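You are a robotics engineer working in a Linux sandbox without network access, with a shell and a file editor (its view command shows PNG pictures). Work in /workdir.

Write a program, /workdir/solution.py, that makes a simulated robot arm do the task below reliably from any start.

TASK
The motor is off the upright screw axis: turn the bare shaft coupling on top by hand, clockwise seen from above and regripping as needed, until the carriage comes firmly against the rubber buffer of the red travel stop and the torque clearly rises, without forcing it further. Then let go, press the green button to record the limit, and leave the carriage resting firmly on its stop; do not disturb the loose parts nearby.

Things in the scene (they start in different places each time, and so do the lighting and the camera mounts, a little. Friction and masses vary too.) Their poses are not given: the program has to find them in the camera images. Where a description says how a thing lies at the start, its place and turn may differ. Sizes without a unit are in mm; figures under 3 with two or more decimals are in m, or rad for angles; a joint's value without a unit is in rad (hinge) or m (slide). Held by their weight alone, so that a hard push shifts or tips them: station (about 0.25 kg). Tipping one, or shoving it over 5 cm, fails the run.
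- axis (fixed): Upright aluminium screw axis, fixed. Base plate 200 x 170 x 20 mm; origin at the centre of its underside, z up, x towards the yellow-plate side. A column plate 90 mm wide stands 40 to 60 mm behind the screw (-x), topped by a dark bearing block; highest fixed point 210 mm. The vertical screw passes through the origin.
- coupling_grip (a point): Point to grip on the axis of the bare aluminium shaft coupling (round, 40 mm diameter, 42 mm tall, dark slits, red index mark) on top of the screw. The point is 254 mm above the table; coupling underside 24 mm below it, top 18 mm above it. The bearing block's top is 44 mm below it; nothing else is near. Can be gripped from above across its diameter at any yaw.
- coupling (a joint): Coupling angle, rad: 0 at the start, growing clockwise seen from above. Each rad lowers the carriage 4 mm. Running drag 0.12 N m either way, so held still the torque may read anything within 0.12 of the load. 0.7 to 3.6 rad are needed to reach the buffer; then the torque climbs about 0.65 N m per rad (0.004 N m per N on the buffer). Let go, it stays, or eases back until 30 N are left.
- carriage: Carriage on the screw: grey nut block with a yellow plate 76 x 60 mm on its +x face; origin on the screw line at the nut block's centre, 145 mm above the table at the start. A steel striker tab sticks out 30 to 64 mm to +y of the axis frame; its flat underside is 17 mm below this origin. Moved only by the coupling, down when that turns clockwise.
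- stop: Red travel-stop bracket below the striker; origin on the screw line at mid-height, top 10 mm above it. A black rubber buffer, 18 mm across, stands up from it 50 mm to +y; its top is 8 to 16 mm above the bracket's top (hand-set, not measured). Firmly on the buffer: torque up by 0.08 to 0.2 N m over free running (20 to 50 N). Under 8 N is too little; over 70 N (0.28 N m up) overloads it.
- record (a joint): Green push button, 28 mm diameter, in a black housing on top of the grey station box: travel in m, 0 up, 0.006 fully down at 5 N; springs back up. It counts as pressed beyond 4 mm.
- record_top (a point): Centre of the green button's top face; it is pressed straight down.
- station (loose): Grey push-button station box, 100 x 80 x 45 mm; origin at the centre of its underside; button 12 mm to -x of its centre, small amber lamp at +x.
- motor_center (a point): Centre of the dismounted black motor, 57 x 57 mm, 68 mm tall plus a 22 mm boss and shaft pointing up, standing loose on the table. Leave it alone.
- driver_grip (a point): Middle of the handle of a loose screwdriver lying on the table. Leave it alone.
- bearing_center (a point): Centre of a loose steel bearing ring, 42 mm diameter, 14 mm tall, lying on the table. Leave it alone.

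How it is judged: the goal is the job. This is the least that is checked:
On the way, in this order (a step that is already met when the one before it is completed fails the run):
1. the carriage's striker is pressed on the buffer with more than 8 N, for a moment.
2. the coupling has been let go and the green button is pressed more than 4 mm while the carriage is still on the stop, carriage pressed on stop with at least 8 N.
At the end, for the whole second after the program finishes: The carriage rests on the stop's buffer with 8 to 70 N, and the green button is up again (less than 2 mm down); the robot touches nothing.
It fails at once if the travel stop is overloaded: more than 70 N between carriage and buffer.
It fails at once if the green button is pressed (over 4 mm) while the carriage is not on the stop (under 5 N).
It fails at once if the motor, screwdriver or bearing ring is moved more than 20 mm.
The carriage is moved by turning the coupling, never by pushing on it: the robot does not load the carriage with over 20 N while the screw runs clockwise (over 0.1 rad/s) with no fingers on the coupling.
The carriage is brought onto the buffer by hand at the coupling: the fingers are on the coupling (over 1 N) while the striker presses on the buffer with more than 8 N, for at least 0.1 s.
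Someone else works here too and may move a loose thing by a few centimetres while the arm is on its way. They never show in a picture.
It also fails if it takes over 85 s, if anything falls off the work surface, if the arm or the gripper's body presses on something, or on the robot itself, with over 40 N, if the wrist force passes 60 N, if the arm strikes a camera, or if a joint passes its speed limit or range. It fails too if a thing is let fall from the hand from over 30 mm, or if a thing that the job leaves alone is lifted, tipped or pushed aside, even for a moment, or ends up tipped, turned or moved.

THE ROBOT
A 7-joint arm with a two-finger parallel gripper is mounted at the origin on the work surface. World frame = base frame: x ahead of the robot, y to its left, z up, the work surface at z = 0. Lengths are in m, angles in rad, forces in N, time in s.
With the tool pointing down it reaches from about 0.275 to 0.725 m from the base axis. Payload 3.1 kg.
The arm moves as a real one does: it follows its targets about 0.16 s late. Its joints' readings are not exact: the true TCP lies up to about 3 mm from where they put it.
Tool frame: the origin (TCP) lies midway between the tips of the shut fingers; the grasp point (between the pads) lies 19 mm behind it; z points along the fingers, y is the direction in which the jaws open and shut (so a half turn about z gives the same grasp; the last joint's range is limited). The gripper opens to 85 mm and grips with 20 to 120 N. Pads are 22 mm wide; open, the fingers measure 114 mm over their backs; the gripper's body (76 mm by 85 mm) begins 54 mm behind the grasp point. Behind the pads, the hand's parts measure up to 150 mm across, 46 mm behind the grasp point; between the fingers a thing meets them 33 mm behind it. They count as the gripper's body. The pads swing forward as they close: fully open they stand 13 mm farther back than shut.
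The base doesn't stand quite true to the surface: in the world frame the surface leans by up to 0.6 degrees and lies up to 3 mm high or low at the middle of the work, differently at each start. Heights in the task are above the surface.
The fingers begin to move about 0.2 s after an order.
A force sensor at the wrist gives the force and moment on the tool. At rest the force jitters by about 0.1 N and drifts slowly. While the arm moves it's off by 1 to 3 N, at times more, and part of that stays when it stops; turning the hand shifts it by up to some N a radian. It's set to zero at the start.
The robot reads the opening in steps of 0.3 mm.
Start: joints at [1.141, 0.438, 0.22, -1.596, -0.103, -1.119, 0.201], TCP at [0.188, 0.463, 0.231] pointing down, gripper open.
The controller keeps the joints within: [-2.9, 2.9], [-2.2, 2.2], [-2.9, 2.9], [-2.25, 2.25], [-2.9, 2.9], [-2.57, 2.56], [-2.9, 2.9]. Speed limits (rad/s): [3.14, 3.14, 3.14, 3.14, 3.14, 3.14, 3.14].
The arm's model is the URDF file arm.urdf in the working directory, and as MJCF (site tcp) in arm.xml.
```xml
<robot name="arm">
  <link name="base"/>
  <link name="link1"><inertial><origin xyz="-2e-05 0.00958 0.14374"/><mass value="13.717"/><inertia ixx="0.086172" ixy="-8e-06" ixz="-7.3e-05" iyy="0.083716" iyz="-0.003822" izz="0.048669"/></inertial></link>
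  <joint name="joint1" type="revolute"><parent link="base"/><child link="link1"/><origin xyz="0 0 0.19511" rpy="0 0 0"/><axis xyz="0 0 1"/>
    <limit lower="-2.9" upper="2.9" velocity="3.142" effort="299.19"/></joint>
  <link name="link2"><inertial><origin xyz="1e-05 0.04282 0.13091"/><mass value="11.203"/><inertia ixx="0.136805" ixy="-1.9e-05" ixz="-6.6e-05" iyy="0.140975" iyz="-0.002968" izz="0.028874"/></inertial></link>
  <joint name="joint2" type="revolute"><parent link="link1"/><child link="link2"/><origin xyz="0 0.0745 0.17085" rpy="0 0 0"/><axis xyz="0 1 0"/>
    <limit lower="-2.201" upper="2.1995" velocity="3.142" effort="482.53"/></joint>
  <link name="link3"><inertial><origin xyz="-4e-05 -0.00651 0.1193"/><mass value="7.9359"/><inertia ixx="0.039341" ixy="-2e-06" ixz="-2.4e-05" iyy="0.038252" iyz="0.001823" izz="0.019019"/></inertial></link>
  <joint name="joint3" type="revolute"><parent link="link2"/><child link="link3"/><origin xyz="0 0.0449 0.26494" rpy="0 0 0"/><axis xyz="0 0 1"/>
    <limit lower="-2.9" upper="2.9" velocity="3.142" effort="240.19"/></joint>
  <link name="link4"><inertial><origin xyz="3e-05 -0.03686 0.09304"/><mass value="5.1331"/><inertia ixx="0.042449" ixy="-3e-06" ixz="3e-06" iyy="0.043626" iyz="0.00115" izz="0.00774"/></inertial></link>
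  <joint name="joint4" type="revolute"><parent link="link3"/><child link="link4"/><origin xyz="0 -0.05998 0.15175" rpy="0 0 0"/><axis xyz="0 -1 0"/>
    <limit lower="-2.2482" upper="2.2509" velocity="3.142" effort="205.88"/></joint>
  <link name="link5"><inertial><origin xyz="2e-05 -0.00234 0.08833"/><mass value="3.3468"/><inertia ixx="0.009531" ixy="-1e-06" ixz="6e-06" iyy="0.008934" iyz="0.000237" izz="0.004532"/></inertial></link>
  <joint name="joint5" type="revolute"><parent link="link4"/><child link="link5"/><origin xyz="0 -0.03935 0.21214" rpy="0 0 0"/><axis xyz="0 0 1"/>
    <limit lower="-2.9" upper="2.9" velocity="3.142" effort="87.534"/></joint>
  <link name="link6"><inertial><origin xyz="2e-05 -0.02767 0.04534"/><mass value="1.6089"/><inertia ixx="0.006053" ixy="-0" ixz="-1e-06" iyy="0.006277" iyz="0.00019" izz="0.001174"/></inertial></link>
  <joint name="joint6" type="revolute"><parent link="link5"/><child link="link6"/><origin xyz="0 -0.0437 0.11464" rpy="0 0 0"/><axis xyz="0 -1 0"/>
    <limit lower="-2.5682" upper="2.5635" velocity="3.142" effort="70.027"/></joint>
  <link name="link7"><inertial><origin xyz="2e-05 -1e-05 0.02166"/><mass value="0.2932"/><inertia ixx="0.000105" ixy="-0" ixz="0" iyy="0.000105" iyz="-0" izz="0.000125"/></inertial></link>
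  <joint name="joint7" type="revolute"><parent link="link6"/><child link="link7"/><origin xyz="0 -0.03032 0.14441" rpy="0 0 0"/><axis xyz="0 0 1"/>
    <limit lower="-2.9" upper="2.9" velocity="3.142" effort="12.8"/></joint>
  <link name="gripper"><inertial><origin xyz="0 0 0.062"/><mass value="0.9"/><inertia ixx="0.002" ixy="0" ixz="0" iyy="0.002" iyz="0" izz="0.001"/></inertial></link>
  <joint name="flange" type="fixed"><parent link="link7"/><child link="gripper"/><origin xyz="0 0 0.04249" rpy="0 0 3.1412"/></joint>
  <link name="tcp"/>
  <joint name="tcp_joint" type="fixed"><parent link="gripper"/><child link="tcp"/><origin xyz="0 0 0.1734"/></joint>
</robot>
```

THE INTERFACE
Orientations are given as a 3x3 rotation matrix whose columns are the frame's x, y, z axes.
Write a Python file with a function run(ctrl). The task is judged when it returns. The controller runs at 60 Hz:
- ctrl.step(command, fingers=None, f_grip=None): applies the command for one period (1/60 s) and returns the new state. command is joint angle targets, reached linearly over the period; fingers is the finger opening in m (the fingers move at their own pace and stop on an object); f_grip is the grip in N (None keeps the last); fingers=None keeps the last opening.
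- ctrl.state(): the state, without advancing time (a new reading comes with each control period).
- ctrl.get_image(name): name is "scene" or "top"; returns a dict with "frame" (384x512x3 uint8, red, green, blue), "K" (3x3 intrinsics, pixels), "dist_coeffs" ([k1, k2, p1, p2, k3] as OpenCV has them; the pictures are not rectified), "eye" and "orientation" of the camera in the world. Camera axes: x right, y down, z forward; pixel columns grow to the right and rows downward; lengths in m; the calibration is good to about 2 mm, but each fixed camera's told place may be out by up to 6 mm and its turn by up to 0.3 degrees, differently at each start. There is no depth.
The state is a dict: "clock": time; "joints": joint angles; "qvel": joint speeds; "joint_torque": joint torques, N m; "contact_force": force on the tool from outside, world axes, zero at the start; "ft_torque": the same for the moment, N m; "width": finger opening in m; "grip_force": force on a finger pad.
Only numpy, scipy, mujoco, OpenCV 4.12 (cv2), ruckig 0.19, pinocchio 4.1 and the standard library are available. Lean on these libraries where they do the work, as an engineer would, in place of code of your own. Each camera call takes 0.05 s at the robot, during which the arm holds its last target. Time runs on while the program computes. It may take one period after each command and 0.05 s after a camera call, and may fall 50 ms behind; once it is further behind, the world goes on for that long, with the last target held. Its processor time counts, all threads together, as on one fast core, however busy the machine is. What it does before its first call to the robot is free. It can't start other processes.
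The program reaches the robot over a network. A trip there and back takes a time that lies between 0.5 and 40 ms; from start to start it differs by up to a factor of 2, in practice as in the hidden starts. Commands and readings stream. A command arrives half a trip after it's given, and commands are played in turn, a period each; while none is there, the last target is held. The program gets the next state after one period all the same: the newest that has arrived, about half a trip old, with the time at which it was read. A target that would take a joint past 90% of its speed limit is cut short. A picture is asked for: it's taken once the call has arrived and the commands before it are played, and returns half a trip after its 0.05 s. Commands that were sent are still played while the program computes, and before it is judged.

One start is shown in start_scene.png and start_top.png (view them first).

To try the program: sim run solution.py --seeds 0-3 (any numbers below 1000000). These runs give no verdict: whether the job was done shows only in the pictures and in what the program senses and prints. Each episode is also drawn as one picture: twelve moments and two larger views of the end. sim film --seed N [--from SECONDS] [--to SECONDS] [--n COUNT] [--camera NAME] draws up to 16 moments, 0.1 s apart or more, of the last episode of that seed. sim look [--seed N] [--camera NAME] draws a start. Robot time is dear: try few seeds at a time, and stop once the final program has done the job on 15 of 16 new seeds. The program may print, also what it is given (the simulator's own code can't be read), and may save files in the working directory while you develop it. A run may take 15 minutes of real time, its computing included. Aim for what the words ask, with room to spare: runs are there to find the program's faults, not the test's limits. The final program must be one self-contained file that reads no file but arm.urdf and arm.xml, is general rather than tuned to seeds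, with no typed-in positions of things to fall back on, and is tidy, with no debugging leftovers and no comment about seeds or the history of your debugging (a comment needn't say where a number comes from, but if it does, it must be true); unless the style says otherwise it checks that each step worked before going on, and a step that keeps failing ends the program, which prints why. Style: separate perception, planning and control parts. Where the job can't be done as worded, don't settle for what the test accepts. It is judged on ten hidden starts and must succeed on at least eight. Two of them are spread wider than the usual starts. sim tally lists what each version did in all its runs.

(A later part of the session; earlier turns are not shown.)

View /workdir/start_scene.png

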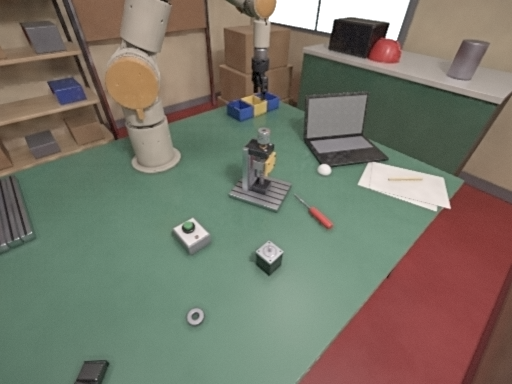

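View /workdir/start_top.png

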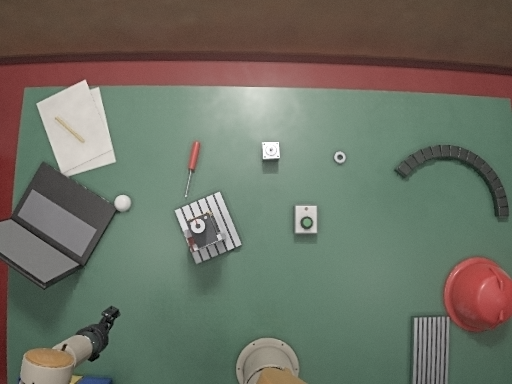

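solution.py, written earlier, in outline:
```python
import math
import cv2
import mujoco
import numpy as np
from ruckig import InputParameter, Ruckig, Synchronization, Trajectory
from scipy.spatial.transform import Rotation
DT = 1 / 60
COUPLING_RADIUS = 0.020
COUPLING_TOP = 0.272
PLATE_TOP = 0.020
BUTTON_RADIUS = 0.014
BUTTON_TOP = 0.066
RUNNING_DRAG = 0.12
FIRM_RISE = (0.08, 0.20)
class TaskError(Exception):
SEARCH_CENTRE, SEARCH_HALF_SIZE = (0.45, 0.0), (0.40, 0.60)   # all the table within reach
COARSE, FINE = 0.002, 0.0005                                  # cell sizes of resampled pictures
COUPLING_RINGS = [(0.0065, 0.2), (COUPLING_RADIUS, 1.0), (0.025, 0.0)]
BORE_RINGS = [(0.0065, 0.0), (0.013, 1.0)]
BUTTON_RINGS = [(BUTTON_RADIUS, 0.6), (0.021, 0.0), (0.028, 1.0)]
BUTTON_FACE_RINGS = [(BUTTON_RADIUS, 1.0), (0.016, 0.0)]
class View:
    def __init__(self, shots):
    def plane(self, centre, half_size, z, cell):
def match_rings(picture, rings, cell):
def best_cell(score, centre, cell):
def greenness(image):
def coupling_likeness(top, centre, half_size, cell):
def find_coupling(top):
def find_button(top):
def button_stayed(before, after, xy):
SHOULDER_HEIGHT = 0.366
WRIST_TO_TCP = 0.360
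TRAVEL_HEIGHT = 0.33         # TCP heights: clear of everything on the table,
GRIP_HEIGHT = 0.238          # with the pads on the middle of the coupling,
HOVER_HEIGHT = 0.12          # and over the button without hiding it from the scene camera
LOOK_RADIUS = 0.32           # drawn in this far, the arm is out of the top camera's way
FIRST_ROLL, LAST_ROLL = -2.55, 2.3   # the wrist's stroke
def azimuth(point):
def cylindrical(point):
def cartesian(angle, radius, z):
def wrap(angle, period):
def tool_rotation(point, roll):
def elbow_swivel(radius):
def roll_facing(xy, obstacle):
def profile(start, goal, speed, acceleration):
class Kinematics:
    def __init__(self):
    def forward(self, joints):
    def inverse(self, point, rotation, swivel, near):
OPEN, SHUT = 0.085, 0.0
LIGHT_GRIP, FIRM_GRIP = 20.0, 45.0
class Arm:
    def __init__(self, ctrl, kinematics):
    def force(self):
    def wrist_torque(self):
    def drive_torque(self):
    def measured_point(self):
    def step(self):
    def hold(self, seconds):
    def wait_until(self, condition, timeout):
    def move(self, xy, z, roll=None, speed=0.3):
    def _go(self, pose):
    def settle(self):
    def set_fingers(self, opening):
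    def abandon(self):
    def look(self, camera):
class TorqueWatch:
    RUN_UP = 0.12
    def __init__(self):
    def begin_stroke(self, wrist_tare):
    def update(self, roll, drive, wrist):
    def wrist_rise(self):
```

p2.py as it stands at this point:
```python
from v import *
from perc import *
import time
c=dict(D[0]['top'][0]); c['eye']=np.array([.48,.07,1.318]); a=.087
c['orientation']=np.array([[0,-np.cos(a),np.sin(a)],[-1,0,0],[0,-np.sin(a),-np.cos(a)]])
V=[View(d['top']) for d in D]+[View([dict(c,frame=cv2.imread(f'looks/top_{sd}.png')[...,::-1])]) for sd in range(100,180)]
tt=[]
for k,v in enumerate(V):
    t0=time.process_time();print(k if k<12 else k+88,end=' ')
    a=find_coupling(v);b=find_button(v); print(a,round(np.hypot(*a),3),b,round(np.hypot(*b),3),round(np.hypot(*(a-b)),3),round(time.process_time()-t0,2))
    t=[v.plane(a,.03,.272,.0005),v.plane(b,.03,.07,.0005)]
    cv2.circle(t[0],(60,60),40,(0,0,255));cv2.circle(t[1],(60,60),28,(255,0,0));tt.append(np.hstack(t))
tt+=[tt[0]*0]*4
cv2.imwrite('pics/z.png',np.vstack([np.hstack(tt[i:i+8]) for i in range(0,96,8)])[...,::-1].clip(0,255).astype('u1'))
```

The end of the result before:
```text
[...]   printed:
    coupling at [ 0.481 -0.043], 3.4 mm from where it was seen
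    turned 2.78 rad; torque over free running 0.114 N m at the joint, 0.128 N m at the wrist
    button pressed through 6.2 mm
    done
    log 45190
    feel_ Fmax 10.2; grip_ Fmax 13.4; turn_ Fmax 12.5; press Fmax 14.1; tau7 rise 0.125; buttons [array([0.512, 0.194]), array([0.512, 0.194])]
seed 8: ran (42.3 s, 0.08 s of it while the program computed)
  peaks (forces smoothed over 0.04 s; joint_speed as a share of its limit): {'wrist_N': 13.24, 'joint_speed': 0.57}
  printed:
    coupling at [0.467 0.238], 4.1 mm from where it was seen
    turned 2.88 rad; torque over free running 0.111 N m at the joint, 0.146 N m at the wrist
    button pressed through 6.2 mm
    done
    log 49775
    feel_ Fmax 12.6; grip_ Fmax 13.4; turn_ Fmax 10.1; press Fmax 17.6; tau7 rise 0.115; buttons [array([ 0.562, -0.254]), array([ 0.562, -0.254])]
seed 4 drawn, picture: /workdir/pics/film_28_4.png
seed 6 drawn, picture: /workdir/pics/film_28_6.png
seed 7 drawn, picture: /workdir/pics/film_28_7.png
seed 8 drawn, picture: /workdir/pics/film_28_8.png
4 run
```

```bash
cd /workdir; sed -i 's/^LAST_ROLL.*//; s/\[.018,.012\]/[.03,-.022]/' inj.txt; cat solution.py inj.txt wrap.txt > dev2.py; sim run dev2.py --seeds 4
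cat > st.py <<'E'
from solution import *
import pickle,glob
def mk(d):
    v=View.__new__(View);v.__dict__.update(d);return v
for f in glob.glob('data/im_*.pkl'):
    I=pickle.load(open(f,'rb'));sc=[mk(d) for n,t,d in I if n=='scene'];tp=[mk(d) for n,t,d in I if n=='top']
    if len(sc)<2: continue
    xy=find_button(tp[1]);s=cv2.matchTemplate(sc[1].plane(xy,.095,BUTTON_TOP,COARSE),sc[0].plane(xy,.035,BUTTON_TOP,COARSE),cv2.TM_CCOEFF_NORMED).max()
    r=[button_stayed(sc[0],sc[1],xy)];e=sc[1].eye.copy()
    for d in((.02,0,0),(0,-.01,0),(-.05,.05,0)): sc[1].eye=e+d;r.append(button_stayed(sc[0],sc[1],xy))
    print(f,round(s,2),r)
E
python3 st.py
```

```text
seed 4: ran (53.49 s, 0.09 s of it while the program computed)
  peaks (forces smoothed over 0.04 s; joint_speed as a share of its limit): {'wrist_N': 15.32, 'joint_speed': 0.58}
  printed:
    coupling at [0.489 0.168], 2.7 mm from where it was seen
    turned 1.51 rad; torque over free running 0.110 N m at the joint, 0.134 N m at the wrist
    the button gave only 0.2 mm; looking again
    button pressed through 6.3 mm
    done
    log 47006
    feel_ Fmax 7.0; grip_ Fmax 12.0; turn_ Fmax 10.2; press Fmax 16.9; tau7 rise 0.121; buttons [array([ 0.505, -0.078]), array([ 0.505, -0.078]), array([ 0.502, -0.076])]
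seed 4 drawn, picture: /workdir/pics/film_29_4.png
1 run
data/im_47895.pkl 1.0 [np.True_, np.False_, np.False_, np.False_]
data/im_47215.pkl 1.0 [np.True_, np.False_, np.False_, np.False_]
data/im_45190.pkl 1.0 [np.True_, np.False_, np.False_, np.False_]
data/im_47253.pkl 1.0 [np.True_, np.False_, np.False_, np.False_]
data/im_47529.pkl 1.0 [np.True_, np.False_, np.False_, np.False_]
data/im_48907.pkl 1.0 [np.True_, np.False_, np.False_, np.False_]
data/im_47032.pkl 0.99 [np.True_, np.False_, np.False_, np.False_]
data/im_50771.pkl 0.98 [np.True_, np.False_, np.False_, np.False_]
data/im_47141.pkl 1.0 [np.True_, np.False_, np.False_, np.False_]
data/im_49775.pkl 1.0 [np.True_, np.False_, np.False_, np.False_]
data/im_47006.pkl 0.9 [np.True_, np.False_, np.False_, np.False_]
```

```bash
cd /workdir; sed -n '/^# -* control/,$p' solution.py; sim run solution.py --seeds 1000-1007
```

```text
# ------------------------------------------------------------------------------- control

OPEN, SHUT = 0.085, 0.0
LIGHT_GRIP, FIRM_GRIP = 20.0, 45.0


class Arm:
    """Holds the commanded pose and finger setting, and streams them to the robot."""

    def __init__(self, ctrl, kinematics):
        self.ctrl, self.kinematics = ctrl, kinematics
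        self.state = ctrl.state()
        self.joints = np.array(self.state["joints"], float)
        self.point, rotation = kinematics.forward(self.joints)
        self.roll = wrap(azimuth(self.point) - azimuth(rotation[:, 0]), 2 * math.pi)
        self.swivel = self.joints[2]
        self.opening, self.grip = OPEN, LIGHT_GRIP

    @property
    def force(self):
        return np.asarray(self.state["contact_force"])

    @property
    def wrist_torque(self):
        """The moment that resists a clockwise turn."""
        return self.state["ft_torque"][2]

    @property
    def drive_torque(self):
        """What the last joint puts into a clockwise turn, its own friction included."""
        return self.state["joint_torque"][6]

    @property
    def measured_point(self):
        return self.kinematics.forward(self.state["joints"])[0]

    def step(self):
        rotation = tool_rotation(self.point, self.roll)
        self.joints = self.kinematics.inverse(self.point, rotation, self.swivel, self.joints)
        self.state = self.ctrl.step(self.joints, self.opening, self.grip)

    def hold(self, seconds):
        """Keep the pose; returns the mean force and wrist torque over that time."""
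        readings = []
        for _ in range(round(seconds / DT)):
            self.step()
            readings.append(np.r_[self.force, self.wrist_torque])
        mean = np.mean(readings, axis=0)
        return mean[:3], mean[3]

    def wait_until(self, condition, timeout):
        for _ in range(round(timeout / DT)):
            if condition():
                return True
            self.step()
        return False

    def move(self, xy, z, roll=None, speed=0.3):
        """Move through free space along an arc about the base; back out and fail on a collision."""
        goal = cylindrical([*xy, z])
        path = profile([*cylindrical(self.point), self.roll, self.swivel],
                       [*goal, self.roll if roll is None else roll, elbow_swivel(goal[1])],
                       [2 * speed, speed, speed, 1.8, 0.8], [2.0, 1.0, 1.0, 5.0, 2.0])
        tare = self.force
        for k, pose in enumerate(path):
            self._go(pose)
            if np.linalg.norm(self.force - tare) > 20:
                for earlier in reversed(path[max(0, k - 45):k]):
                    self._go(earlier)
                raise TaskError(f"the hand hit something near {np.round(self.point, 3)}")

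    def _go(self, pose):
        self.point, self.roll, self.swivel = cartesian(*pose[:3]), pose[3], pose[4]
        self.step()

    def settle(self):
        """Wait for the arm to catch up with its target."""
        self.hold(0.3)
        self.wait_until(lambda: np.linalg.norm(self.measured_point - self.point) < 0.0004, 1.0)
        if np.linalg.norm(self.measured_point - self.point) > 0.005:
            raise TaskError("the arm did not arrive at its target")

    def set_fingers(self, opening):
        self.opening, self.grip = opening, LIGHT_GRIP
        if not self.wait_until(lambda: abs(self.state["width"] - opening) < 0.002, 2.5):
            raise TaskError(f"the fingers did not reach an opening of {opening * 1000:.0f} mm")

    def abandon(self):
        """Stay at the last valid target, letting go of the coupling if it is held."""
        self.ctrl.step(self.joints, OPEN if self.opening > SHUT else SHUT, LIGHT_GRIP)

    def look(self, camera):
        return View([self.ctrl.get_image(camera) for _ in range(3)])


class TorqueWatch:
    """Tracks how far the torque stands above free running during a stroke at steady speed.

    The last joint's drive torque is level while the screw runs free, so it times the stop. The
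    wrist sensor, whose zero drifts as the hand turns, gives a second opinion afterwards. Free
    running is read shortly behind the present angle; until a stroke is long enough for that,
    the beginning of the first stroke stands in.
    """

    RUN_UP = 0.12

    def __init__(self):
        self.first_drive = self.first_wrist = None

    def begin_stroke(self, wrist_tare):
        self.wrist_tare = wrist_tare
        self.rolls, self.drive, self.wrist = [], [], []
        self.free_drive = self.first_drive
        self.rise = self.peak = 0.0

    def update(self, roll, drive, wrist):
        self.rolls.append(roll)
        self.drive.append(drive)
        self.wrist.append(wrist - self.wrist_tare)
        free = self._free_stretch()
        if free.stop - free.start >= 10:
            self.free_drive = np.median(self.drive[free])
            if self.first_drive is None:
                self.first_drive, self.first_wrist = self.free_drive, np.median(self.wrist[free])
        if self.free_drive is None:
            if np.mean(self.wrist[-6:]) > RUNNING_DRAG + FIRM_RISE[1]:
                raise TaskError("the coupling is stiff before it can have reached the stop")
        elif roll > self.rolls[0] + self.RUN_UP:
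            self.rise = np.mean(self.drive[-6:]) - self.free_drive
            self.peak = max(self.peak, self.rise)

    def wrist_rise(self):
        """The wrist sensor's last readings less its free-running trend."""
        free, expected = self._free_stretch(), self.first_wrist
        if free.stop - free.start >= 40:
            expected = np.polyval(np.polyfit(self.rolls[free], self.wrist[free], 1), self.rolls[-1])
        return np.mean(self.wrist[-12:]) - expected

    def _free_stretch(self):
        start = max(self.rolls[0] + self.RUN_UP, self.rolls[-1] - 0.65)
        return slice(*np.searchsorted(self.rolls, [start, self.rolls[-1] - 0.27]))


# ---------------------------------------------------------------------------------- task

TURN_SPEED = 0.3
STOP_RISE = 0.10             # the arm's lag adds about 0.04 N m to this
MAX_STROKES = 3
PRESS_SPEED = 0.004
PRESS_FORCE = 6.5            # more than the button's spring can give, so it has bottomed out
MIN_BUTTON_TRAVEL = 0.005


def locate(arm, finder, name):
    for _ in range(3):
        xy = finder(arm.look("top"))
        if xy is not None:
            return xy
        arm.hold(0.3)
    raise TaskError(f"the {name} is not to be seen")


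def feel_centre(arm, opening):
    """Close slowly from `opening` until a pad touches the coupling, and let go again.

    The spare opening at that moment is twice the hand's offset along the jaws, and the force
    tells which pad it was. Returns the coupling's xy, corrected in that direction.
    """
    arm.set_fingers(opening)
    arm.settle()
    tare, _ = arm.hold(0.15)
    jaws = tool_rotation(arm.point, arm.roll)[:, 1]
    while arm.state["grip_force"] < 0.3 and abs((arm.force - tare) @ jaws) < 1.5:
        if arm.opening < 2 * COUPLING_RADIUS - 0.008:
            raise TaskError("the coupling is not between the fingers")
        arm.opening -= 0.010 * DT
        arm.step()
    offset = max(0.0, arm.state["width"] / 2 - COUPLING_RADIUS)
    touched_at = arm.measured_point
    arm.opening = opening
    push, _ = arm.hold(0.15)
    arm.set_fingers(opening)
    return (touched_at + math.copysign(offset, (push - tare) @ jaws) * jaws)[:2]


def centre_on_coupling(arm, xy):
    """Lower the open hand around the coupling and centre it in two directions; returns its xy."""
    arm.move(arm.point[:2], TRAVEL_HEIGHT)
    arm.move(xy, TRAVEL_HEIGHT, FIRST_ROLL + math.pi / 2, speed=0.4)
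    arm.move(xy, GRIP_HEIGHT, speed=0.08)
    xy = feel_centre(arm, 0.074)
    arm.move(xy, GRIP_HEIGHT, FIRST_ROLL)
    xy = feel_centre(arm, 0.074)
    arm.move(xy, GRIP_HEIGHT)
    return xy


def grip_coupling(arm):
    """Grip firmly without side load, recentring if need be; returns the torque read with a free hand."""
    clear = 2 * COUPLING_RADIUS + 0.012
    for _ in range(3):
        arm.set_fingers(clear)
        arm.settle()
        tare, torque_tare = arm.hold(0.25)
        while arm.opening > 2 * COUPLING_RADIUS - 0.008:
            arm.opening -= 0.02 * DT
            arm.step()
        arm.grip = FIRM_GRIP
        arm.hold(0.3)
        load = arm.hold(0.15)[0] - tare
        holding = abs(arm.state["width"] - 2 * COUPLING_RADIUS) < 0.003 and arm.state["grip_force"] > 15
        if holding and np.linalg.norm(load[:2]) < 12 and abs(load[2]) < 25:
            return torque_tare
        arm.move(feel_centre(arm, clear + 0.008), GRIP_HEIGHT)
    raise TaskError("no sound grip on the coupling")


def turn_stroke(arm, watch):
    """Grip, turn clockwise until the torque rises or the wrist runs out, and let go."""
    watch.begin_stroke(grip_coupling(arm))
    speed = 0.0
    while watch.rise < STOP_RISE and arm.roll < LAST_ROLL:
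        if np.linalg.norm(arm.force) > 45 or arm.state["grip_force"] < 10:
            raise TaskError("the grip on the coupling is strained or lost")
        speed = min(TURN_SPEED, speed + 1.5 * DT)
        arm.roll += speed * DT
        arm.step()
        watch.update(arm.roll, arm.drive_torque, arm.wrist_torque)
    for _ in range(round(0.5 / DT)):
        arm.step()
        watch.update(arm.roll, arm.drive_torque, arm.wrist_torque)
    arm.set_fingers(OPEN)


def turn_to_stop(arm):
    """Turn until both torque readings show the carriage firmly on the buffer, regripping as needed."""
    watch, turned = TorqueWatch(), 0.0
    for _ in range(MAX_STROKES):
        arm.move(arm.point[:2], GRIP_HEIGHT, FIRST_ROLL)
        turn_stroke(arm, watch)
        turned += arm.roll - FIRST_ROLL
        wrist_rise = watch.wrist_rise()
        print(f"turned {turned:.2f} rad; torque over free running {watch.peak:.3f} N m at the joint, "
              f"{wrist_rise:.3f} N m at the wrist")
        if watch.peak >= STOP_RISE and wrist_rise >= FIRM_RISE[0]:
            if min(watch.peak, wrist_rise) > FIRM_RISE[1]:
                raise TaskError("the carriage was pressed too hard on the stop")
            return
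    raise TaskError("the torque never showed the carriage firmly on the stop")


def press(arm, xy):
    """Press down at xy until something is solid, then rise; returns the travel felt before that."""
    arm.move(xy, BUTTON_TOP + 0.012, speed=0.1)
    arm.settle()
    tare, _ = arm.hold(0.2)
    idle_pad, touch_height, solid = arm.state["grip_force"], arm.measured_point[2], False
    while not solid and arm.point[2] > BUTTON_TOP - 0.018:
        arm.point[2] -= PRESS_SPEED * DT
        arm.step()
        if arm.state["grip_force"] < idle_pad + 0.3:
            touch_height = arm.measured_point[2]
        solid = arm.force[2] - tare[2] > PRESS_FORCE
    arm.hold(0.3)
    travel = touch_height - arm.measured_point[2] if solid else 0.0
    arm.move(xy, HOVER_HEIGHT, speed=0.1)
    return travel


def press_button(arm, axis_xy, camera_error):
    """Press the button where it is now, looking again if it moves or does not give way."""
    seen = None
    for _ in range(4):
        arm.move(arm.point[:2], TRAVEL_HEIGHT)
        arm.opening = SHUT
        arm.move(cartesian(azimuth(arm.point), LOOK_RADIUS, 0)[:2], TRAVEL_HEIGHT, 0.0)
        arm.hold(0.2)
        before = arm.look("scene")
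        previous, seen = seen, locate(arm, find_button, "button")
        confirmed = previous is not None and np.linalg.norm(seen - previous) < 0.003
        xy = seen + camera_error
        arm.move(xy, TRAVEL_HEIGHT, roll_facing(xy, axis_xy))
        arm.set_fingers(SHUT)
        arm.move(xy, HOVER_HEIGHT)
        arm.hold(0.3)
        if not confirmed and not button_stayed(before, arm.look("scene"), seen):
            print("the station seems to have moved; looking again")
            continue
        travel = press(arm, xy)
        if travel >= MIN_BUTTON_TRAVEL:
            print(f"button pressed through {travel * 1000:.1f} mm")
            return
        print(f"the button gave only {travel * 1000:.1f} mm; looking again")
    raise TaskError("the button could not be pressed")


def run(ctrl):
    kinematics = Kinematics()
    arm = Arm(ctrl, kinematics)
    try:
        seen = locate(arm, find_coupling, "coupling")
        felt = centre_on_coupling(arm, seen)
        camera_error = felt - seen
        print(f"coupling at {np.round(felt, 3)}, "
              f"{np.linalg.norm(camera_error) * 1000:.1f} mm from where it was seen")
        turn_to_stop(arm)
        press_button(arm, felt, camera_error)
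        arm.hold(0.5)
        print("done")
    except TaskError as error:
        print(f"stopped: {error}")
        arm.abandon()
seed 1000: ran (40.78 s)
  peaks (forces smoothed over 0.04 s; joint_speed as a share of its limit): {'wrist_N': 15.12, 'joint_speed': 0.57}
  printed:
    coupling at [ 0.561 -0.294], 2.1 mm from where it was seen
    turned 1.47 rad; torque over free running 0.114 N m at the joint, 0.156 N m at the wrist
    button pressed through 6.3 mm
    done
seed 1001: ran (43.69 s)
  peaks (forces smoothed over 0.04 s; joint_speed as a share of its limit): {'wrist_N': 11.93, 'joint_speed': 0.57}
  printed:
    coupling at [0.481 0.009], 6.0 mm from where it was seen
    turned 3.32 rad; torque over free running 0.111 N m at the joint, 0.138 N m at the wrist
    button pressed through 6.2 mm
    done
seed 1002: ran (38.53 s)
  peaks (forces smoothed over 0.04 s; joint_speed as a share of its limit): {'wrist_N': 16.69, 'joint_speed': 0.57}
  printed:
    coupling at [ 0.38  -0.235], 8.8 mm from where it was seen
    turned 1.57 rad; torque over free running 0.113 N m at the joint, 0.131 N m at the wrist
    button pressed through 6.3 mm
    done
seed 1003: ran (41.62 s)
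  peaks (forces smoothed over 0.04 s; joint_speed as a share of its limit): {'wrist_N': 16.83, 'joint_speed': 0.57}
  printed:
    coupling at [0.443 0.14 ], 3.7 mm from where it was seen
    turned 2.77 rad; torque over free running 0.110 N m at the joint, 0.131 N m at the wrist
    button pressed through 6.3 mm
    done
seed 1004: ran (38.26 s)
  peaks (forces smoothed over 0.04 s; joint_speed as a share of its limit): {'wrist_N': 12.46, 'joint_speed': 0.57}
  printed:
    coupling at [0.501 0.109], 9.7 mm from where it was seen
    turned 1.83 rad; torque over free running 0.110 N m at the joint, 0.140 N m at the wrist
    button pressed through 6.2 mm
    done
seed 1005: ran (36.83 s)
  peaks (forces smoothed over 0.04 s; joint_speed as a share of its limit): {'wrist_N': 16.98, 'joint_speed': 0.57}
  printed:
    coupling at [0.493 0.186], 7.9 mm from where it was seen
    turned 1.58 rad; torque over free running 0.111 N m at the joint, 0.136 N m at the wrist
    button pressed through 6.3 mm
    done
seed 1006: ran (38.92 s)
  peaks (forces smoothed over 0.04 s; joint_speed as a share of its limit): {'wrist_N': 12.74, 'joint_speed': 0.57}
  printed:
    coupling at [ 0.439 -0.276], 3.5 mm from where it was seen
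    turned 1.63 rad; torque over free running 0.107 N m at the joint, 0.118 N m at the wrist
    button pressed through 6.2 mm
    done
seed 1007: ran (39.85 s)
  peaks (forces smoothed over 0.04 s; joint_speed as a share of its limit): {'wrist_N': 14.66, 'joint_speed': 0.57}
  printed:
    coupling at [ 0.505 -0.213], 5.9 mm from where it was seen
    turned 2.06 rad; torque over free running 0.108 N m at the joint, 0.165 N m at the wrist
    button pressed through 6.3 mm
    done
seed 1000 drawn, picture: /workdir/pics/film_37_1000.png
seed 1001 drawn, picture: /workdir/pics/film_37_1001.png
seed 1002 drawn, picture: /workdir/pics/film_37_1002.png
seed 1003 drawn, picture: /workdir/pics/film_37_1003.png
seed 1004 drawn, picture: /workdir/pics/film_37_1004.png
seed 1005 drawn, picture: /workdir/pics/film_37_1005.png
seed 1006 drawn, picture: /workdir/pics/film_37_1006.png
seed 1007 drawn, picture: /workdir/pics/film_37_1007.png
8 run
```

```bash
cd /workdir; python3 - <<'E'
s=open('solution.py').read()
s=s.replace("        tare = self.force\n        for k, pose","        force_limit = np.linalg.norm(self.force) + 20\n        for k, pose").replace("if np.linalg.norm(self.force - tare) > 20:","if np.linalg.norm(self.force) > force_limit:")
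open('solution.py','w').write(s)
E
grep -n force_limit solution.py; sim run solution.py --seeds 2000-2007
```

View /workdir/pics/film_37_1002.png

```text
278:        force_limit = np.linalg.norm(self.force) + 20
281:            if np.linalg.norm(self.force) > force_limit:
seed 2000: ran (46.14 s)
  peaks (forces smoothed over 0.04 s; joint_speed as a share of its limit): {'wrist_N': 13.65, 'joint_speed': 0.57}
  printed:
    coupling at [ 0.478 -0.201], 1.7 mm from where it was seen
    turned 3.47 rad; torque over free running 0.108 N m at the joint, 0.162 N m at the wrist
    button pressed through 6.3 mm
    done
seed 2001: ran (39.09 s)
  peaks (forces smoothed over 0.04 s; joint_speed as a share of its limit): {'wrist_N': 14.27, 'joint_speed': 0.57}
  printed:
    coupling at [ 0.398 -0.265], 2.1 mm from where it was seen
    turned 1.29 rad; torque over free running 0.109 N m at the joint, 0.136 N m at the wrist
    button pressed through 6.3 mm
    done
seed 2002: ran (38.08 s)
  peaks (forces smoothed over 0.04 s; joint_speed as a share of its limit): {'wrist_N': 12.5, 'joint_speed': 0.57}
  printed:
    coupling at [ 0.594 -0.196], 4.6 mm from where it was seen
    turned 1.58 rad; torque over free running 0.109 N m at the joint, 0.135 N m at the wrist
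    button pressed through 6.2 mm
    done
seed 2003: ran (45.06 s)
  peaks (forces smoothed over 0.04 s; joint_speed as a share of its limit): {'wrist_N': 17.52, 'joint_speed': 0.57}
  printed:
    coupling at [ 0.53  -0.202], 3.3 mm from where it was seen
    turned 3.16 rad; torque over free running 0.113 N m at the joint, 0.144 N m at the wrist
    button pressed through 6.3 mm
    done
seed 2004: ran (41.38 s)
  peaks (forces smoothed over 0.04 s; joint_speed as a share of its limit): {'wrist_N': 12.85, 'joint_speed': 0.57}
  printed:
    coupling at [ 0.597 -0.267], 2.7 mm from where it was seen
    turned 2.14 rad; torque over free running 0.111 N m at the joint, 0.149 N m at the wrist
    button pressed through 6.2 mm
    done
seed 2005: ran (40.52 s)
  peaks (forces smoothed over 0.04 s; joint_speed as a share of its limit): {'wrist_N': 14.64, 'joint_speed': 0.58}
  printed:
    coupling at [0.557 0.252], 3.2 mm from where it was seen
    turned 2.01 rad; torque over free running 0.106 N m at the joint, 0.144 N m at the wrist
    button pressed through 6.3 mm
    done
seed 2006: ran (39.49 s)
  peaks (forces smoothed over 0.04 s; joint_speed as a share of its limit): {'wrist_N': 15.24, 'joint_speed': 0.57}
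  printed:
    coupling at [0.608 0.23 ], 8.3 mm from where it was seen
    turned 2.13 rad; torque over free running 0.114 N m at the joint, 0.138 N m at the wrist
    button pressed through 6.2 mm
    done
seed 2007: ran (42.1 s)
  peaks (forces smoothed over 0.04 s; joint_speed as a share of its limit): {'wrist_N': 16.97, 'joint_speed': 0.57}
  printed:
    coupling at [ 0.484 -0.265], 3.9 mm from where it was seen
    turned 2.22 rad; torque over free running 0.110 N m at the joint, 0.124 N m at the wrist
    button pressed through 6.3 mm
    done
seed 2000 drawn, picture: /workdir/pics/film_45_2000.png
seed 2001 drawn, picture: /workdir/pics/film_45_2001.png
seed 2002 drawn, picture: /workdir/pics/film_45_2002.png
seed 2003 drawn, picture: /workdir/pics/film_45_2003.png
seed 2004 drawn, picture: /workdir/pics/film_45_2004.png
seed 2005 drawn, picture: /workdir/pics/film_45_2005.png
seed 2006 drawn, picture: /workdir/pics/film_45_2006.png
seed 2007 drawn, picture: /workdir/pics/film_45_2007.png
8 run
```

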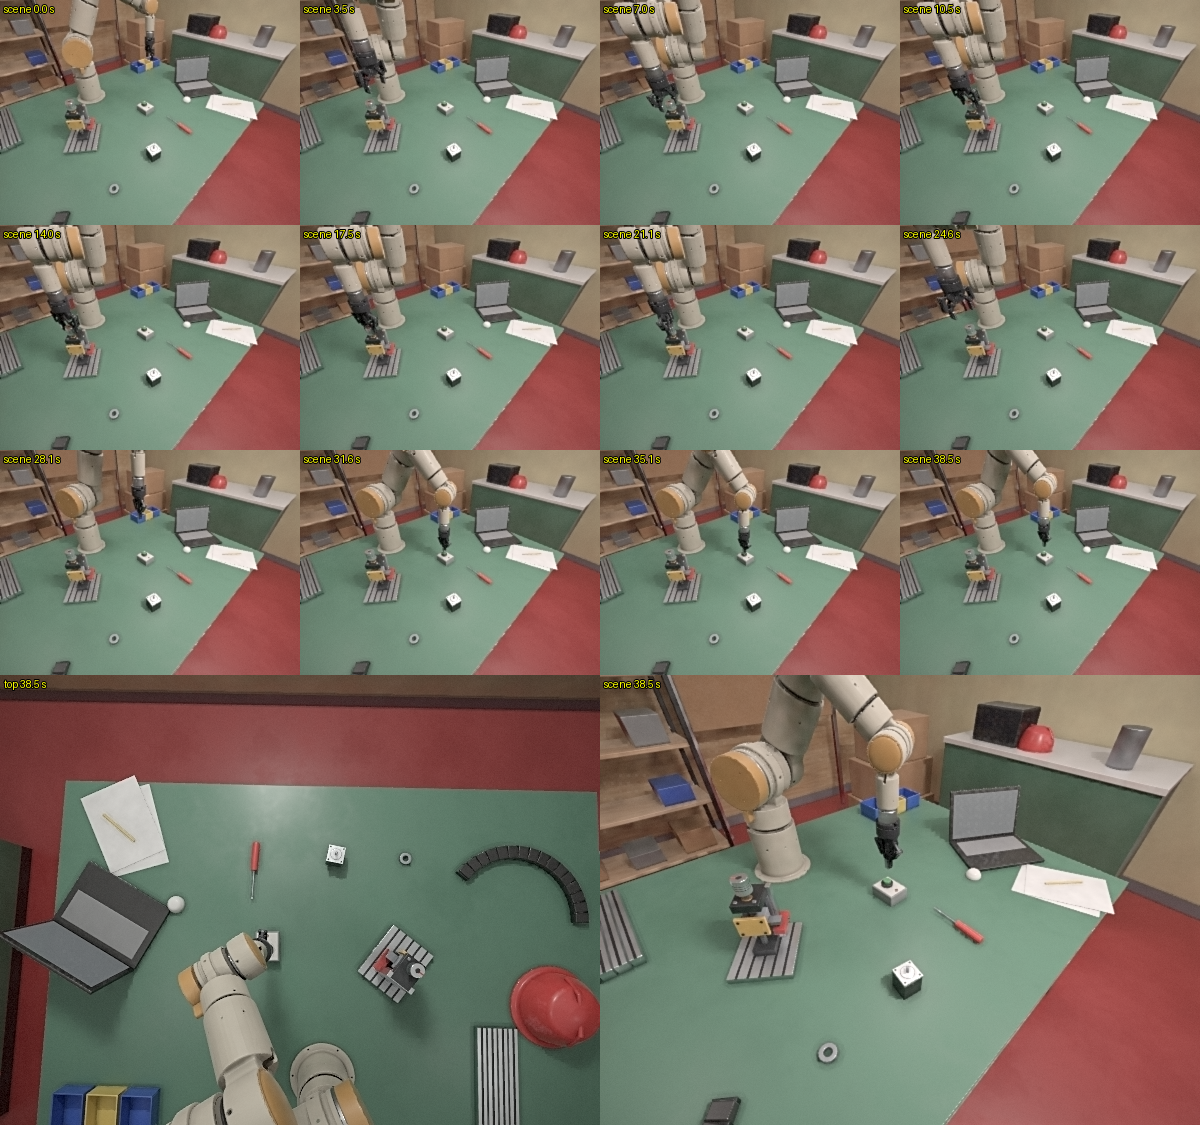

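```bash
cd /workdir; sim run solution.py --seeds 2008-2015 | grep -v drawn; sim tally; python3 - <<'E'
import cv2,glob,numpy as np
T=[]
for s in range(2000,2016):
    im=cv2.imread(glob.glob(f'pics/film_*_{s}.png')[0]);a=im[:225,:300];b=im[450:675,900:1200]
    g=lambda x:cv2.cvtColor(x,cv2.COLOR_BGR2GRAY)
    t=cv2.resize(np.dstack([g(b),g(b),g(a)])[60:225,30:250],None,fx=2.2,fy=2.2,interpolation=cv2.INTER_CUBIC);cv2.putText(t,str(s),(5,20),0,.6,(0,255,255));T.append(t)
cv2.imwrite('pics/z.png',np.vstack([np.hstack(T[i:i+4]) for i in range(0,16,4)]))
E
```

View /workdir/pics/z.png

```text
seed 2008: ran (38.92 s)
  peaks (forces smoothed over 0.04 s; joint_speed as a share of its limit): {'wrist_N': 14.19, 'joint_speed': 0.57}
  printed:
    coupling at [ 0.502 -0.035], 4.3 mm from where it was seen
    turned 1.52 rad; torque over free running 0.112 N m at the joint, 0.151 N m at the wrist
    button pressed through 6.3 mm
    done
seed 2009: ran (41.19 s)
  peaks (forces smoothed over 0.04 s; joint_speed as a share of its limit): {'wrist_N': 13.12, 'joint_speed': 0.57}
  printed:
    coupling at [0.447 0.289], 6.4 mm from where it was seen
    turned 2.73 rad; torque over free running 0.111 N m at the joint, 0.153 N m at the wrist
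    button pressed through 6.2 mm
    done
seed 2010: ran (42.7 s)
  peaks (forces smoothed over 0.04 s; joint_speed as a share of its limit): {'wrist_N': 13.02, 'joint_speed': 0.57}
  printed:
    coupling at [0.5   0.212], 5.5 mm from where it was seen
    turned 2.78 rad; torque over free running 0.112 N m at the joint, 0.130 N m at the wrist
    button pressed through 6.2 mm
    done
seed 2011: ran (43.31 s)
  peaks (forces smoothed over 0.04 s; joint_speed as a share of its limit): {'wrist_N': 14.97, 'joint_speed': 0.57}
  printed:
    coupling at [ 0.602 -0.203], 5.0 mm from where it was seen
    turned 2.92 rad; torque over free running 0.111 N m at the joint, 0.140 N m at the wrist
    button pressed through 6.3 mm
    done
seed 2012: ran (40.63 s)
  peaks (forces smoothed over 0.04 s; joint_speed as a share of its limit): {'wrist_N': 13.14, 'joint_speed': 0.57}
  printed:
    coupling at [0.502 0.155], 6.1 mm from where it was seen
    turned 2.74 rad; torque over free running 0.112 N m at the joint, 0.146 N m at the wrist
    button pressed through 6.3 mm
    done
seed 2013: ran (42.87 s)
  peaks (forces smoothed over 0.04 s; joint_speed as a share of its limit): {'wrist_N': 12.27, 'joint_speed': 0.57}
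  printed:
    coupling at [ 0.483 -0.258], 5.0 mm from where it was seen
    turned 3.00 rad; torque over free running 0.104 N m at the joint, 0.129 N m at the wrist
    button pressed through 6.2 mm
    done
seed 2014: ran (42.26 s)
  peaks (forces smoothed over 0.04 s; joint_speed as a share of its limit): {'wrist_N': 16.43, 'joint_speed': 0.57}
  printed:
    coupling at [0.544 0.143], 5.2 mm from where it was seen
    turned 2.66 rad; torque over free running 0.113 N m at the joint, 0.146 N m at the wrist
    button pressed through 6.2 mm
    done
seed 2015: ran (39.74 s)
  peaks (forces smoothed over 0.04 s; joint_speed as a share of its limit): {'wrist_N': 13.01, 'joint_speed': 0.57}
  printed:
    coupling at [ 0.454 -0.327], 4.3 mm from where it was seen
    turned 1.42 rad; torque over free running 0.111 N m at the joint, 0.130 N m at the wrist
    button pressed through 6.3 mm
    done
8 run
version 1, cap.py: 12 runs, on seeds 0-11; peak wrist force 0 N, highest fall 0 mm, largest shift of a thing to be left alone 0 mm
version 2, exp1.py: 2 runs, on seeds 2-3; peak wrist force 32 N, highest fall 0 mm, largest shift of a thing to be left alone 0 mm
version 3, dev.py: 4 runs, on seeds 0-3; peak wrist force 15 N, highest fall 0 mm, largest shift of a thing to be left alone 0 mm
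version 4, dev.py: 4 runs, on seeds 0,5,113,176; peak wrist force 15 N, highest fall 0 mm, largest shift of a thing to be left alone 0 mm
version 5, dev2.py: 2 runs, on seeds 2,113; peak wrist force 14 N, highest fall 0 mm, largest shift of a thing to be left alone 0 mm
version 6, dev.py: 4 runs, on seeds 4,6-8; peak wrist force 15 N, highest fall 0 mm, largest shift of a thing to be left alone 0 mm
version 7, dev2.py: 1 runs, on seeds 4; peak wrist force 15 N, highest fall 0 mm, largest shift of a thing to be left alone 0 mm
version 8, solution.py: 8 runs, on seeds 1000-1007; peak wrist force 17 N, highest fall 0 mm, largest shift of a thing to be left alone 0 mm
version 9, solution.py as it stands: 16 runs, on seeds 2000-2015; peak wrist force 18 N, highest fall 0 mm, largest shift of a thing to be left alone 0 mm
```

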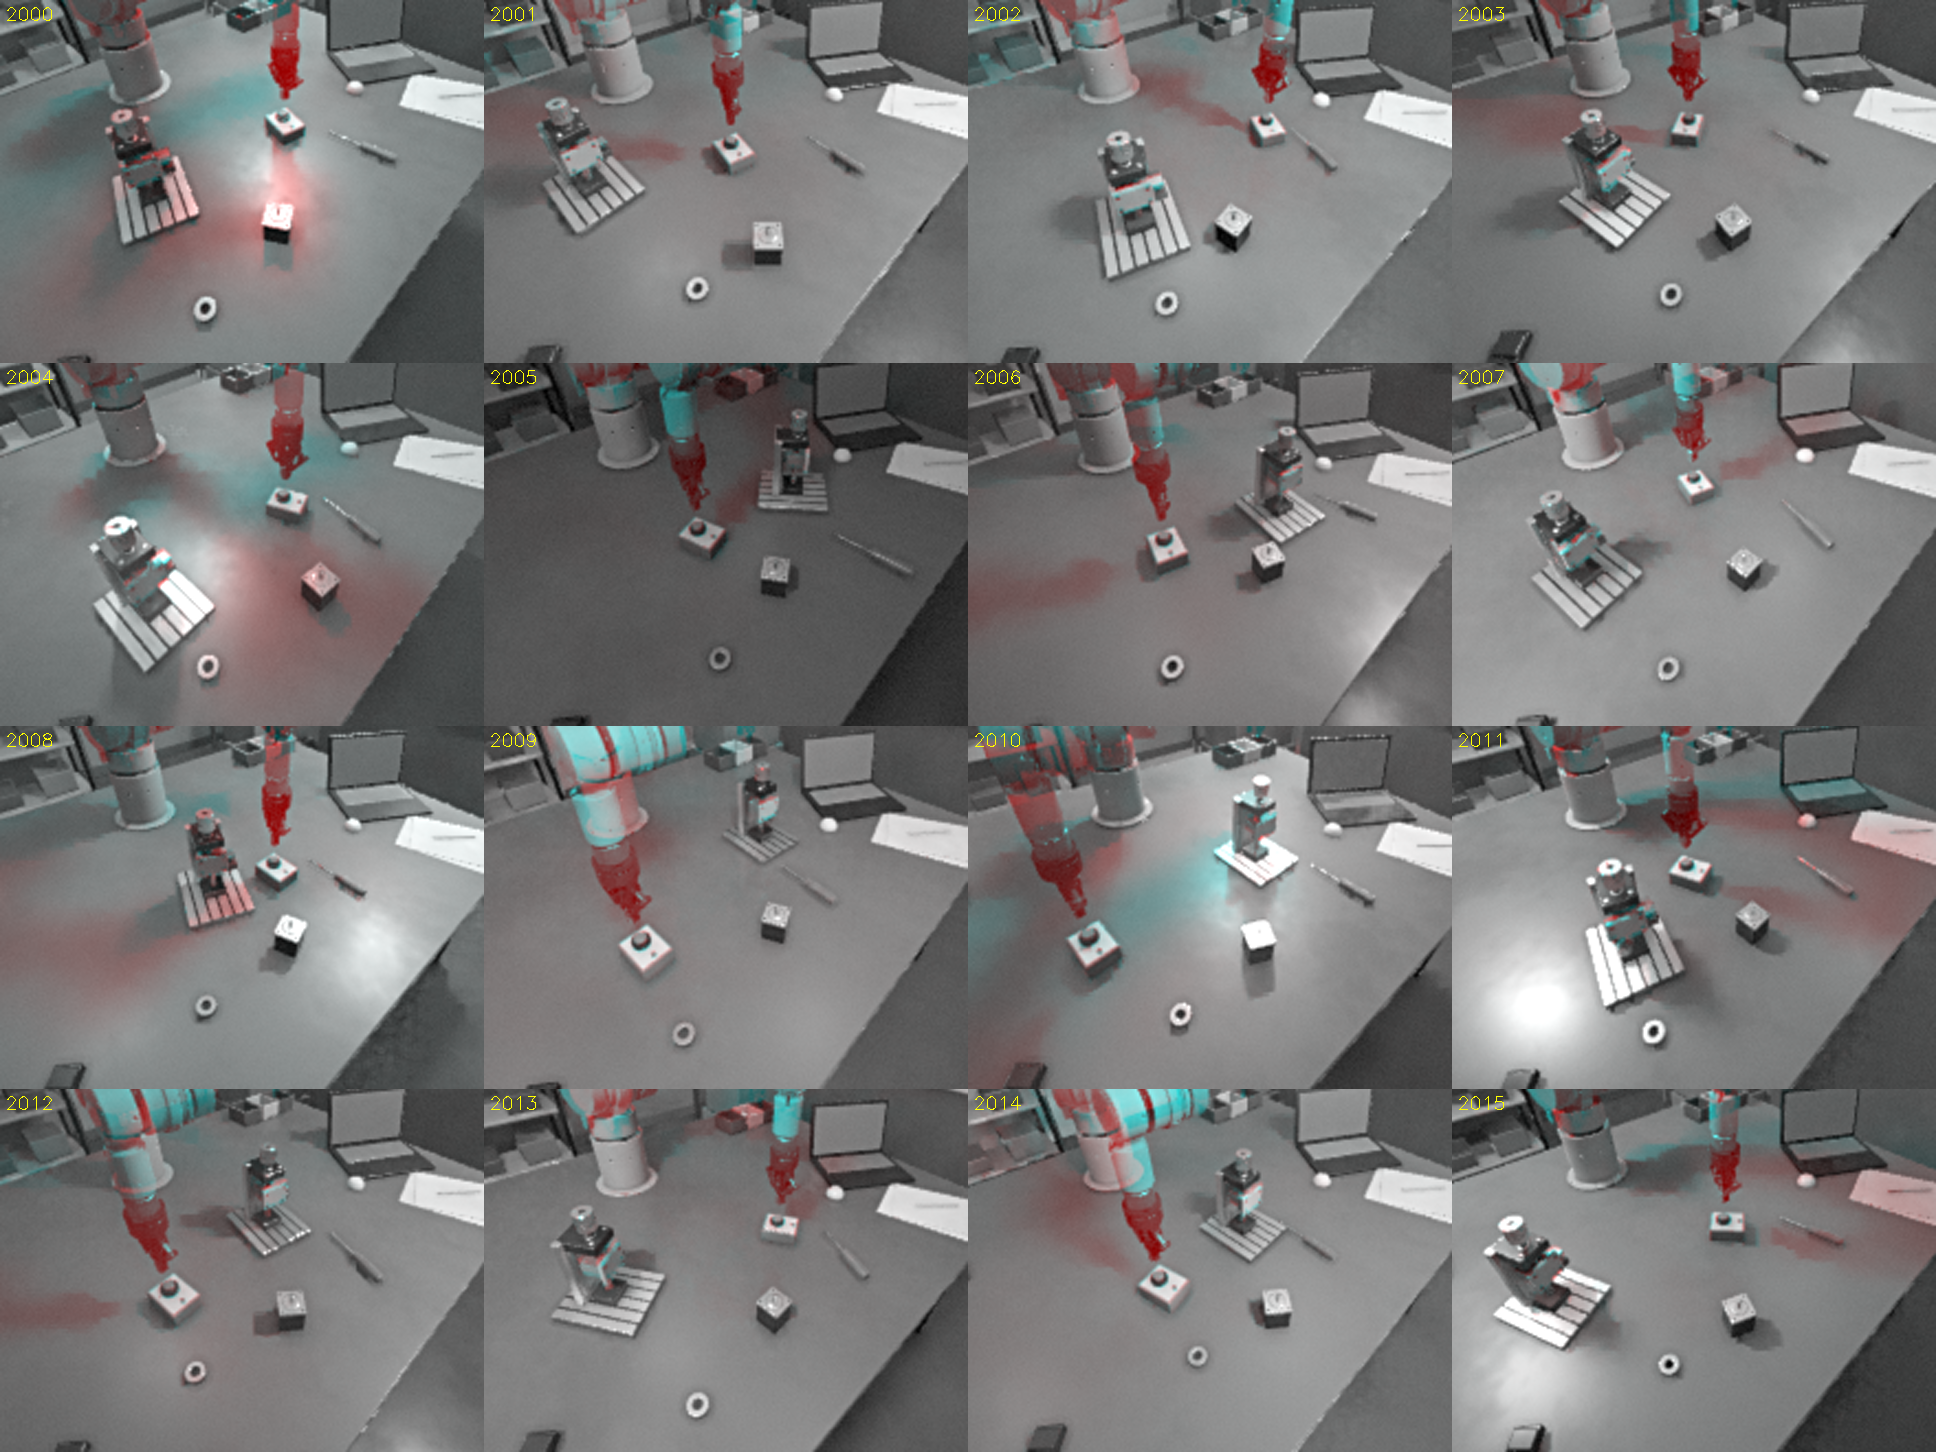

